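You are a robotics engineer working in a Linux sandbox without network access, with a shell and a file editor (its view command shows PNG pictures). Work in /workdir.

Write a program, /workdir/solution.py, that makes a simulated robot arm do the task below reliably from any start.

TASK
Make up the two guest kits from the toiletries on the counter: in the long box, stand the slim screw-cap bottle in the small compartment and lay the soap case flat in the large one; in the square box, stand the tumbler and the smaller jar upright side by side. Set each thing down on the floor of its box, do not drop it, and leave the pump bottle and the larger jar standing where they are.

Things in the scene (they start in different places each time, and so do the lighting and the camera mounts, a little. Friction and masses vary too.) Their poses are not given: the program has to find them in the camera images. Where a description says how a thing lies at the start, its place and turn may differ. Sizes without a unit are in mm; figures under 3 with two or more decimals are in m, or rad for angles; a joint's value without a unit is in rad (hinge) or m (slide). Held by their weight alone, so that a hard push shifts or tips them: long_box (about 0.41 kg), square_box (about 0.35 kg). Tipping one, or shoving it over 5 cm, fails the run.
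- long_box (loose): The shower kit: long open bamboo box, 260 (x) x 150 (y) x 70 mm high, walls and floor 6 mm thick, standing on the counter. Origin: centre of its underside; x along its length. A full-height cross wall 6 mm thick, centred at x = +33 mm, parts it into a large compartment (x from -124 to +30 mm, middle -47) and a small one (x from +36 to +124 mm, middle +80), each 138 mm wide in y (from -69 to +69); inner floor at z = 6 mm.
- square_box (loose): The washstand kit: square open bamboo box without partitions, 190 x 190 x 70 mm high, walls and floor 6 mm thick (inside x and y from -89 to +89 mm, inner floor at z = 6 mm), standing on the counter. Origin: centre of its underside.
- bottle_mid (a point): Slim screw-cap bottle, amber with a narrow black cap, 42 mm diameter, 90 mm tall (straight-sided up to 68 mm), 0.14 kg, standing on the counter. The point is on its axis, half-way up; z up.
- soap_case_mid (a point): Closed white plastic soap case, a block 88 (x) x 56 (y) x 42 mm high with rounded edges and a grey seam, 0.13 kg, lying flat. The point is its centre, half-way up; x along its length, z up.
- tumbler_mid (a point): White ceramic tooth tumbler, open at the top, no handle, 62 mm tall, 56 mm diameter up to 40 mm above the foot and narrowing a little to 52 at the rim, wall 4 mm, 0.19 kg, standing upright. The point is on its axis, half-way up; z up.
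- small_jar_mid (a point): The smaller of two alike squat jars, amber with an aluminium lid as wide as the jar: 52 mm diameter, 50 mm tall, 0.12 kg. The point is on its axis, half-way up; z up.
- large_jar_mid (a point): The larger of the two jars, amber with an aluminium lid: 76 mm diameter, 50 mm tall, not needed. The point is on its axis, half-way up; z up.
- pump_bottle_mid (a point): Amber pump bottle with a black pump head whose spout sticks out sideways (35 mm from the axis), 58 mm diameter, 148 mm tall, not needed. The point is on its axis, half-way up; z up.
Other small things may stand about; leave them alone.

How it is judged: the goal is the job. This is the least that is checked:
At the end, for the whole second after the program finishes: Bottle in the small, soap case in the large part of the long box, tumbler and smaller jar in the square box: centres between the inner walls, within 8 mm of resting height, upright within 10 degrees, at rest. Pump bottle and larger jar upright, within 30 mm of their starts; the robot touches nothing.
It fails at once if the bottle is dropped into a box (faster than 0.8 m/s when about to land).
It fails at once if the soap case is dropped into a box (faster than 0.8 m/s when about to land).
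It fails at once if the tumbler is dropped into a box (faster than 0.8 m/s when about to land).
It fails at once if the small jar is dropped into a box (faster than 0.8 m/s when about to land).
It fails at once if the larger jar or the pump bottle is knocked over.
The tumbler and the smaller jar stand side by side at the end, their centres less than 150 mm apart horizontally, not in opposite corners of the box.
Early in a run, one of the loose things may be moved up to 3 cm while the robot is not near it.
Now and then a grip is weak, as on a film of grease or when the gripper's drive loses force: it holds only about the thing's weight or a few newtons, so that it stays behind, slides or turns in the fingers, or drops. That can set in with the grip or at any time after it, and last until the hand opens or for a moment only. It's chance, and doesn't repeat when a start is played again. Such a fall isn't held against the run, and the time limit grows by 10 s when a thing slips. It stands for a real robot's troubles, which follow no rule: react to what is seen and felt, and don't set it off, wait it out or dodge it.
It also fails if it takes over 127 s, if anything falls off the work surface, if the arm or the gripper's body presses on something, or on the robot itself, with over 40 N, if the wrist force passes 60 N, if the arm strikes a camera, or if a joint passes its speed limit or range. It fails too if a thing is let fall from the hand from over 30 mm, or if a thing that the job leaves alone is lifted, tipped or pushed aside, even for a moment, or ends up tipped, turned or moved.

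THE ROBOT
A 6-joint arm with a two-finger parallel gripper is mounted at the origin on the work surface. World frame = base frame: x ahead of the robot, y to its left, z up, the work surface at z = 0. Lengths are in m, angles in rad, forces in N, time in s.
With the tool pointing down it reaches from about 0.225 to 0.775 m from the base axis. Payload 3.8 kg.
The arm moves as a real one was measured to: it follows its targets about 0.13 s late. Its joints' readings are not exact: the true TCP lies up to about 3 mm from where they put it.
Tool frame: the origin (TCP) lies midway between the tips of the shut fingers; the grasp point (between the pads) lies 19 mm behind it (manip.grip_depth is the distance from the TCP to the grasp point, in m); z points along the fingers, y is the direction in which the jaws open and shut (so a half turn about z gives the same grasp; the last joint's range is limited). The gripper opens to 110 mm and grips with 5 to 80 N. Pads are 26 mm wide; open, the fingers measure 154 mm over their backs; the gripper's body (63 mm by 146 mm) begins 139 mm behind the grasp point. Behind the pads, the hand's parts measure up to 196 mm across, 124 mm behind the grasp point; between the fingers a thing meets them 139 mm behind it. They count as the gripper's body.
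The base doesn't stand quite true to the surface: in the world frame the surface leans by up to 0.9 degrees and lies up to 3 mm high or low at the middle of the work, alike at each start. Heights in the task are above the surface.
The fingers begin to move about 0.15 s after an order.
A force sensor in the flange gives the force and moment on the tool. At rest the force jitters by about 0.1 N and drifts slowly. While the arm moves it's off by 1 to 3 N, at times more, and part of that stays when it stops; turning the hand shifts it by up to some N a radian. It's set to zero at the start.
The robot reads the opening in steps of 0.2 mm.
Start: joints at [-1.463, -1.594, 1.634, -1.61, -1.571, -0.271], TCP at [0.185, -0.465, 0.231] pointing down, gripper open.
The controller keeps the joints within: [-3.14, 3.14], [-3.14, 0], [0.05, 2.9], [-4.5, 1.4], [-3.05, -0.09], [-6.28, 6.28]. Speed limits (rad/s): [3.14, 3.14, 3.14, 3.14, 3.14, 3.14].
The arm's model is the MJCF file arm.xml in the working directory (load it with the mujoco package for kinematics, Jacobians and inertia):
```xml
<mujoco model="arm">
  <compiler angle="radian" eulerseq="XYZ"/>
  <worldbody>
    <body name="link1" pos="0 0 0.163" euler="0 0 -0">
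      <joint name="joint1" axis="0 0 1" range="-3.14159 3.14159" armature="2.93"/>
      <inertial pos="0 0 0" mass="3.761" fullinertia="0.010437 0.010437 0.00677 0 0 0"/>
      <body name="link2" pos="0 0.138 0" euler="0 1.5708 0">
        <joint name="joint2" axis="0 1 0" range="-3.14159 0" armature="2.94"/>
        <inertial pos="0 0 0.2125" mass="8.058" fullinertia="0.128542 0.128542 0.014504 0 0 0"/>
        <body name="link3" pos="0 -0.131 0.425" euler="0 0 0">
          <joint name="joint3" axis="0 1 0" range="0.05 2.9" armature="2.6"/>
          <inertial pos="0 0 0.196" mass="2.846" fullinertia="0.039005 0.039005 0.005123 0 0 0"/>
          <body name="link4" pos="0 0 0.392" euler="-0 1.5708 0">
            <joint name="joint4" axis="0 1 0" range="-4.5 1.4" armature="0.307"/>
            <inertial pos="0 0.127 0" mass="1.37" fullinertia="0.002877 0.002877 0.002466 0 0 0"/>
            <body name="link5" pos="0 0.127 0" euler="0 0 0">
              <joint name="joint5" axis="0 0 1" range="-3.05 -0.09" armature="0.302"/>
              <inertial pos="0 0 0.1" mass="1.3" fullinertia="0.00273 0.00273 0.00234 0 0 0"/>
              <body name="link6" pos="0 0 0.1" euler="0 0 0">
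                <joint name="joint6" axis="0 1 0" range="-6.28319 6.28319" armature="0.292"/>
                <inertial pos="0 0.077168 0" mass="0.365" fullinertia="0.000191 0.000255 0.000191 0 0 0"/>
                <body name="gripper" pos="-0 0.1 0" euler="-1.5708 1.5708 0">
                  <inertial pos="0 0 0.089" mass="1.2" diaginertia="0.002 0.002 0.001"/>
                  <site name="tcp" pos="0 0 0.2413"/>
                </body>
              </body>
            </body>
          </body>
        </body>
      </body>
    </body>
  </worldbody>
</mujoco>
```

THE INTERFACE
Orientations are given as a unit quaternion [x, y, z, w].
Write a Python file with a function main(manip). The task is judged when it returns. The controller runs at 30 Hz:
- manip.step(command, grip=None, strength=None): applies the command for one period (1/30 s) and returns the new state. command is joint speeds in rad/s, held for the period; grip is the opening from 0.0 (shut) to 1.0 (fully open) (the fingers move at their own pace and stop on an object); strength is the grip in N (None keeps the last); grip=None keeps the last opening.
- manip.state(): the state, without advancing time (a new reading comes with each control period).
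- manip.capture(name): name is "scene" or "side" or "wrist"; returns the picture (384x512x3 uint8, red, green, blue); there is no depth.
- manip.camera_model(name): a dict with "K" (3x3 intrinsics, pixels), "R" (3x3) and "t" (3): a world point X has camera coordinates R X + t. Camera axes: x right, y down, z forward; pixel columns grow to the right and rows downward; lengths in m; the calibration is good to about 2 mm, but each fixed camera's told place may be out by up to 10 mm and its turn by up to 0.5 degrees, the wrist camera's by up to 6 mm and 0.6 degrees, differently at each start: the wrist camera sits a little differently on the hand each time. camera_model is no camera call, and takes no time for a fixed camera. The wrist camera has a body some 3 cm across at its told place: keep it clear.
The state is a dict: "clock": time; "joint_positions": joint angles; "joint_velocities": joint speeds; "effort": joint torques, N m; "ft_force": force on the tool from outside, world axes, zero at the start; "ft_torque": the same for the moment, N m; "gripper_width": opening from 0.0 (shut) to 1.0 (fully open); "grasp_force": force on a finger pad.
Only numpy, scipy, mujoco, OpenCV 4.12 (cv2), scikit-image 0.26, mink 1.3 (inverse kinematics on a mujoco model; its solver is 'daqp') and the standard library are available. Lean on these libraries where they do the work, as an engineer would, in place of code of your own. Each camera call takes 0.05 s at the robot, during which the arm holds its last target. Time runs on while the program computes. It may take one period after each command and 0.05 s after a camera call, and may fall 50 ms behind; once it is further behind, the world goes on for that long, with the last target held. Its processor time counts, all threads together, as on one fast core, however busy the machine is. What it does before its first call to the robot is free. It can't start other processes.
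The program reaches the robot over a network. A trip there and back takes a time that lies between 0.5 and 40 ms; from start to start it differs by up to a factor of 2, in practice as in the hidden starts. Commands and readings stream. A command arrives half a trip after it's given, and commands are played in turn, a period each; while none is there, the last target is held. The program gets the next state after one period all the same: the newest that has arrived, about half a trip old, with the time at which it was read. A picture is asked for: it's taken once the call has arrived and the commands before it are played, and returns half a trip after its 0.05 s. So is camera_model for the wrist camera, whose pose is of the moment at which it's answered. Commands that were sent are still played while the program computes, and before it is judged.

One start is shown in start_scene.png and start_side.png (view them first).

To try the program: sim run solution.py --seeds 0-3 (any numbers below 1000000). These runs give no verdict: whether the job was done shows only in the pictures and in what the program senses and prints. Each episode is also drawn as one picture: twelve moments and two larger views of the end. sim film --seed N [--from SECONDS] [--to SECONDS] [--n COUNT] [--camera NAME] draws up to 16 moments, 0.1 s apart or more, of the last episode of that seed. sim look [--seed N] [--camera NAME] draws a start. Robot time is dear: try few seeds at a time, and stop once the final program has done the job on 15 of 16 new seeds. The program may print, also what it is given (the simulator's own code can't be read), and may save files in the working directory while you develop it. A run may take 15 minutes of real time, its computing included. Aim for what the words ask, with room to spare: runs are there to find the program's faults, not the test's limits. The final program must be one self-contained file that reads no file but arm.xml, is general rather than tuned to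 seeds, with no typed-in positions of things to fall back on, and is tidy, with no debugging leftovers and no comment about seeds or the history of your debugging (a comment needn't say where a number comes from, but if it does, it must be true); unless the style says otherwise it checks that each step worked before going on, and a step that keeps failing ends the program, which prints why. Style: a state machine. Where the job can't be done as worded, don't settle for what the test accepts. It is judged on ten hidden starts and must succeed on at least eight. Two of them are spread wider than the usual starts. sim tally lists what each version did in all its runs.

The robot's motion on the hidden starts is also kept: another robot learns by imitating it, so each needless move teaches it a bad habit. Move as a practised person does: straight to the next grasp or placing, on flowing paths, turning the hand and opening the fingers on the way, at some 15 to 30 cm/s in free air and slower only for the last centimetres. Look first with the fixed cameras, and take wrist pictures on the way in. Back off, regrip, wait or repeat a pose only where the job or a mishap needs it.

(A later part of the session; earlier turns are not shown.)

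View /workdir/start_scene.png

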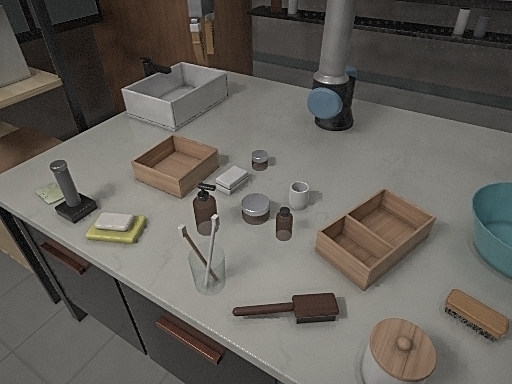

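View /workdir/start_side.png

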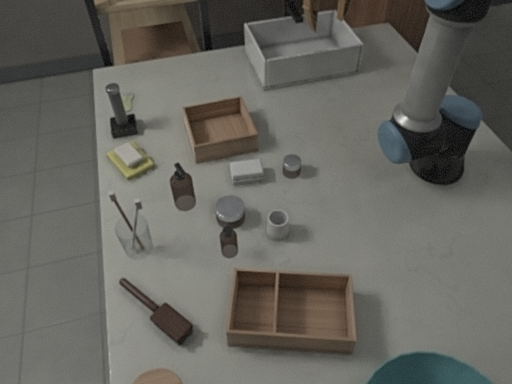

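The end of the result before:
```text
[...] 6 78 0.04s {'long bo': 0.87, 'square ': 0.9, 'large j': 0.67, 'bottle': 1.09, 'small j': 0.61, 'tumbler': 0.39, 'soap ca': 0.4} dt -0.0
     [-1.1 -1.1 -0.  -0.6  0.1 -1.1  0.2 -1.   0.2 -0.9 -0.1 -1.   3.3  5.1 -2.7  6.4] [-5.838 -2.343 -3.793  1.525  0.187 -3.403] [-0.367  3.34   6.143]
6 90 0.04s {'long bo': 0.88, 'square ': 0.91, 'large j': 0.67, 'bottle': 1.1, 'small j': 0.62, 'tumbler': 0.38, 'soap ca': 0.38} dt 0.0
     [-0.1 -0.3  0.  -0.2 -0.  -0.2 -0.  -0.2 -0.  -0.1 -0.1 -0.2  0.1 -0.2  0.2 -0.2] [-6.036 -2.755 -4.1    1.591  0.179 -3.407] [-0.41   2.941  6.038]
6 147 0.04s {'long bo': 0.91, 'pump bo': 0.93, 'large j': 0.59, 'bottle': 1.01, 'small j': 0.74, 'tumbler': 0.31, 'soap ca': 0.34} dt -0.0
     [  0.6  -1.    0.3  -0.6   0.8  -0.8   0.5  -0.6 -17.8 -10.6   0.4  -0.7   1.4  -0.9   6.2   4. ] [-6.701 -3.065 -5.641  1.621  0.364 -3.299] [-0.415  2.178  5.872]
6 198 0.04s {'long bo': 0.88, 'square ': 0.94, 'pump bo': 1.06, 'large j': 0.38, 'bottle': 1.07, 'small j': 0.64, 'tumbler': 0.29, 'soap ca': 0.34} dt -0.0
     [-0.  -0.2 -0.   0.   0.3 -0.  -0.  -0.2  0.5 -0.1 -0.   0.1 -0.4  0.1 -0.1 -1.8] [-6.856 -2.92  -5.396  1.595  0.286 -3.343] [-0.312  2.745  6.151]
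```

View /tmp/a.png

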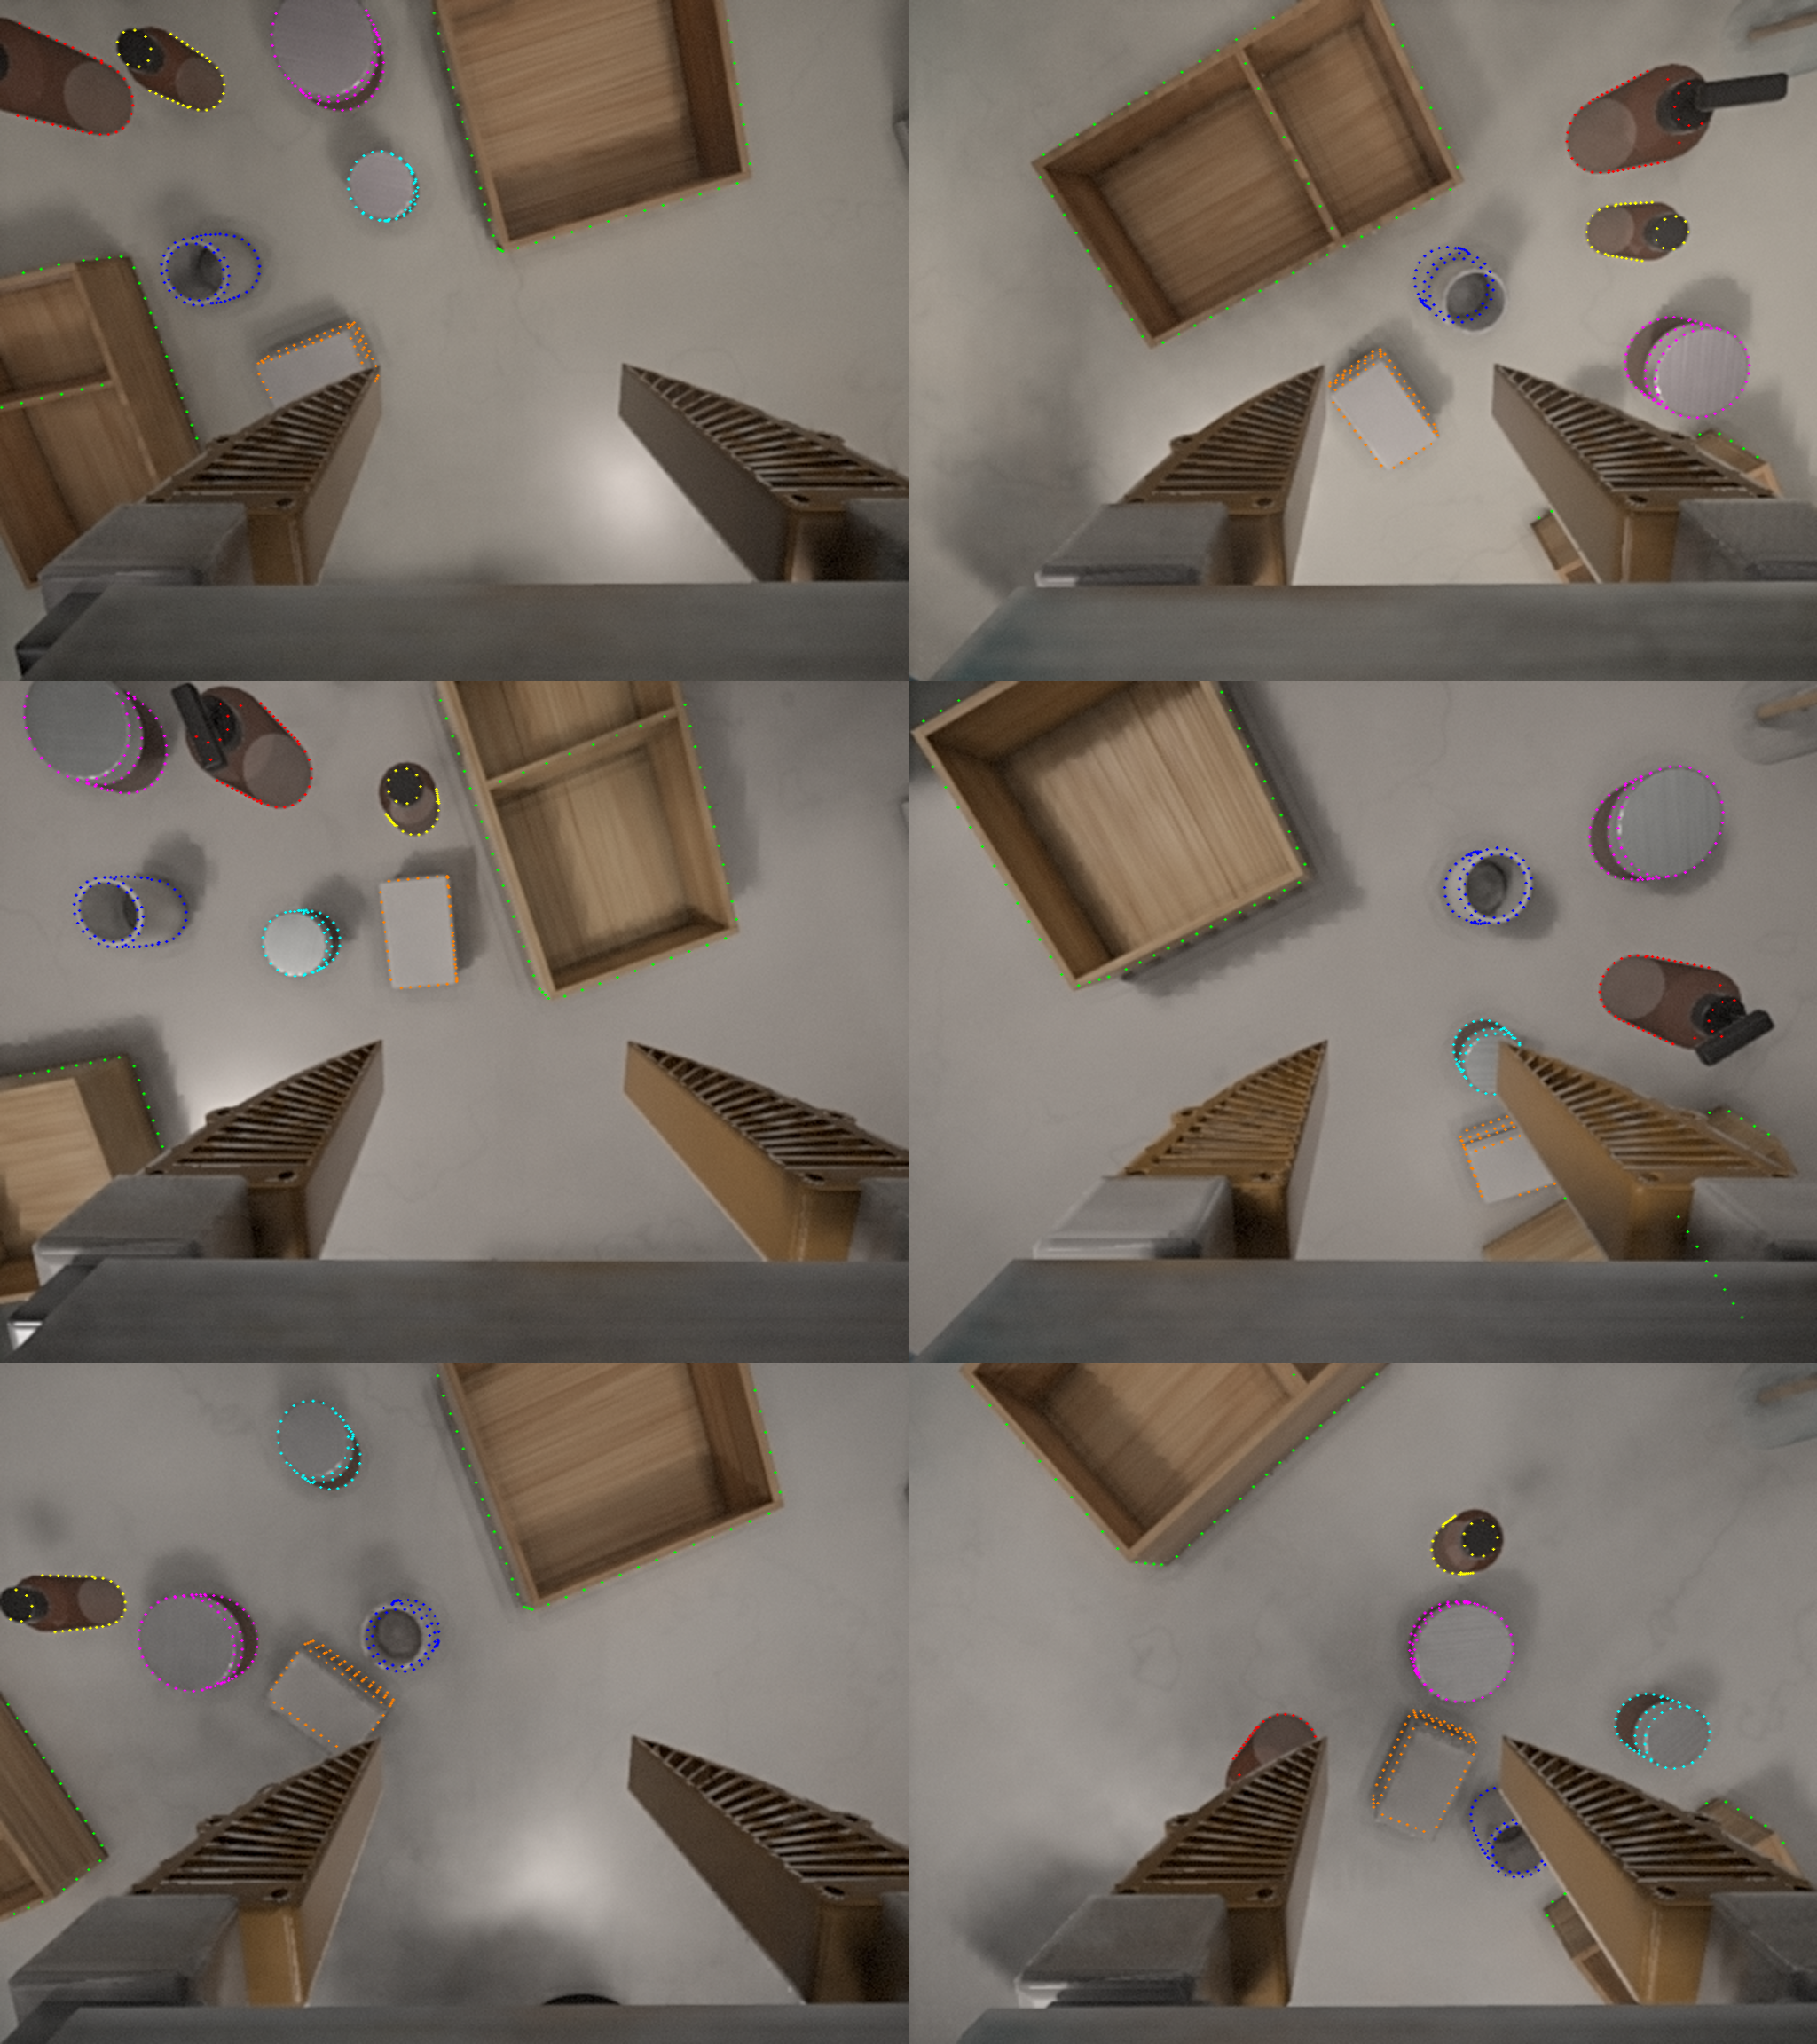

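```bash
cd /workdir; cat > dev/t4.py <<'E'
from t1 import *
from survey import fk
def wpic(x,Sh):
    p,R=fk(Sh[2]['s']['joint_positions']); cm=Sh[2]['cm']; Rm=cm['R']@R; tm=cm['R']@p+cm['t']
    def cam(q):
        p,R=fk(q); return p,R,Rm@R.T,tm-Rm@R.T@p
    a,b=x['s0'],x['s1']; u=1-0.05/(b['clock']-a['clock'])
    q=a['joint_positions']*(1-u)+u*b['joint_positions']; qd=(b['joint_positions']-a['joint_positions'])/(b['clock']-a['clock'])
    p,R,Rc,tc=cam(q); _,_,R2,t2=cam(q+qd*1e-3); dR=R2@Rc.T
    tw=np.r_[cv2.Rodrigues(dR)[0].ravel(),t2-dR@tc]/1e-3
    return finish(Picture('wrist',x['im'],dict(K=cm['K'],R=Rc,t=tc),(p,R,x['s']['gripper_width']*.11),tw).prepare())
if __name__=='__main__':
  items=[]
  for s in range(16):
    if s in(10,11): continue
    d=pickle.load(open(f'data/s{s}.pkl','rb')); W=World()
    P=[finish(Picture(n,d[n][0],d[n+'_m']).prepare()) for n in('scene','side')]; W.survey(P)
    if s in (4,5,6):
        Sh=pickle.load(open(f'data/w{s}.pkl','rb'))['shots']; WP=[wpic(x,Sh) for x in Sh if x['n']=='wrist']
        W.calibrate_wrist(WP[0])
        for p in WP[1:]:
            finish(W.observe(p,list(BOXES+AMBER_THINGS[:3]),.01,False)); finish(W.observe(p,list(W.things),.002,False))
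        P+=WP[1:]
    for p in P: items.append((W,p))
  # soap side profile in height, top face profile, tumbler radial profile
  for cam in ('scene','side','wrist'):
    A=[];B=[];C=[];Dd=[]
    for W,p in items:
        if p.camera!=cam: continue
        def samp(t,L):
            eye,c,R=W.show(p,t,W.poses([t.name])); X=L.reshape(-1,3)@R.T+c
            W.geometry.arrange(W.poses([t.name]),p.hand); ok=W.in_sight(p,eye,X).reshape(L.shape[:2]).all(1)
            u=eye.project(X).reshape(L.shape[0],-1,2).astype('f4'); return list(cv2.remap(p.planes[...,0],u,None,cv2.INTER_LINEAR)[ok])
        t=W.things['soap case']; eye,c,R=W.show(p,t,{}); e=(eye.position-c)@R
        for ax in (0,1):
            h=t.shape.half
            if abs(e[ax])>.35*np.linalg.norm(e):
                L=np.zeros((5,23,3)); L[...,ax]=np.sign(e[ax])*h[ax]; L[...,1-ax]=np.linspace(-.7,.7,5)[:,None]*h[1-ax]; L[...,2]=np.linspace(-.033,.033,23); A+=samp(t,L)
            L=np.zeros((5,13,3)); L[...,ax]=-np.sign(e[ax])*(h[ax]+np.linspace(-.009,.009,13)); L[...,1-ax]=np.linspace(-.7,.7,5)[:,None]*h[1-ax]; L[...,2]=.021; B+=samp(t,L)
        t=W.things['tumbler']; eye,c,R=W.show(p,t,{}); e=(eye.position-c)@R; b=np.arctan2(e[1],e[0])
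        for lst,angs,z in((C,b+np.linspace(1.3,5,9),.031),(Dd,b+np.linspace(-1,1,5),-.031)):
            r=np.linspace(.012,.036,17); lst+=samp(t,np.stack([np.outer(np.cos(angs),r),np.outer(np.sin(angs),r),np.full((len(angs),17),z)],-1))
    np.set_printoptions(precision=2,linewidth=200)
    print(cam)
    for n,x in (('soap side z-33..33',A),('soap far top -9..9',B),('tumbler rim r12..36',C),('foot',Dd)):
        x=np.array(x); print(' ',n,len(x),'\n  ',x.mean(0),'\n  ',(np.diff(x,axis=1)>0).mean(0))
E
python dev/t4.py
```

```text
scene
  soap side z-33..33 61 
   [0.89 0.86 0.83 0.79 0.75 0.71 0.72 0.75 0.78 0.82 0.85 0.84 0.76 0.73 0.79 0.84 0.86 0.91 1.   1.07 1.1  1.1  1.1 ] 
   [0.03 0.03 0.02 0.   0.08 0.56 0.8  0.84 0.87 0.87 0.43 0.13 0.36 0.85 0.9  0.82 0.92 0.92 0.85 0.64 0.49 0.33]
  soap far top -9..9 140 
   [1.09 1.09 1.08 1.07 1.04 1.   0.97 0.95 0.94 0.94 0.94 0.94 0.94] 
   [0.49 0.26 0.11 0.09 0.08 0.09 0.14 0.36 0.53 0.65 0.71 0.71]
  tumbler rim r12..36 126 
   [0.62 0.62 0.61 0.61 0.63 0.69 0.77 0.86 0.93 0.95 0.95 0.93 0.92 0.91 0.91 0.91 0.91] 
   [0.37 0.33 0.52 0.78 0.97 0.98 0.98 0.9  0.75 0.48 0.37 0.27 0.31 0.36 0.46 0.52]
  foot 64 
   [0.77 0.75 0.74 0.72 0.71 0.69 0.68 0.67 0.67 0.68 0.71 0.74 0.77 0.8  0.83 0.85 0.86] 
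   [0.12 0.09 0.08 0.06 0.09 0.06 0.2  0.52 0.69 0.8  0.95 1.   1.   1.   0.98 0.97]
side
  soap side z-33..33 86 
   [0.81 0.79 0.76 0.74 0.71 0.7  0.69 0.7  0.72 0.74 0.75 0.76 0.75 0.74 0.75 0.78 0.82 0.87 0.93 0.99 1.03 1.05 1.06] 
   [0.   0.   0.02 0.08 0.2  0.37 0.67 0.84 0.93 0.8  0.59 0.28 0.41 0.64 0.95 0.98 0.97 0.98 0.98 0.93 0.6  0.5 ]
  soap far top -9..9 140 
   [1.06 1.06 1.05 1.03 1.   0.97 0.94 0.92 0.9  0.9  0.9  0.9  0.91] 
   [0.27 0.11 0.06 0.04 0.05 0.05 0.09 0.22 0.39 0.61 0.69 0.76]
  tumbler rim r12..36 126 
   [0.68 0.67 0.67 0.68 0.7  0.74 0.81 0.87 0.92 0.94 0.93 0.92 0.91 0.9  0.9  0.9  0.9 ] 
   [0.33 0.42 0.71 0.92 0.99 0.99 0.96 0.83 0.67 0.52 0.34 0.33 0.37 0.45 0.57 0.6 ]
  foot 55 
   [0.81 0.8  0.79 0.78 0.76 0.74 0.73 0.72 0.72 0.73 0.74 0.76 0.78 0.81 0.83 0.85 0.86] 
   [0.07 0.   0.02 0.02 0.02 0.07 0.16 0.42 0.6  0.69 0.84 0.95 1.   1.   1.   1.  ]
wrist
  soap side z-33..33 19 
   [0.7  0.68 0.65 0.63 0.59 0.57 0.58 0.61 0.64 0.66 0.68 0.68 0.67 0.65 0.65 0.68 0.7  0.73 0.77 0.81 0.85 0.9  0.92] 
   [0.   0.   0.   0.   0.11 0.47 0.68 0.74 0.84 0.79 0.74 0.26 0.37 0.58 0.63 0.79 0.89 0.79 0.84 0.84 0.84 0.89]
  soap far top -9..9 130 
   [0.93 0.93 0.93 0.92 0.91 0.89 0.87 0.86 0.85 0.85 0.84 0.84 0.85] 
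   [0.63 0.68 0.51 0.35 0.4  0.36 0.46 0.62 0.69 0.73 0.75 0.83]
  tumbler rim r12..36 141 
   [0.51 0.52 0.53 0.55 0.56 0.59 0.67 0.82 0.91 0.89 0.85 0.84 0.84 0.85 0.86 0.86 0.87] 
   [0.68 0.7  0.73 0.68 0.87 1.   0.99 0.99 0.31 0.15 0.28 0.72 0.83 0.8  0.76 0.78]
  foot 84 
   [0.71 0.71 0.71 0.71 0.73 0.75 0.76 0.75 0.73 0.71 0.69 0.68 0.69 0.72 0.75 0.77 0.78] 
   [0.37 0.37 0.43 0.49 0.43 0.33 0.17 0.15 0.15 0.19 0.39 0.68 0.92 1.   1.   0.94]
```

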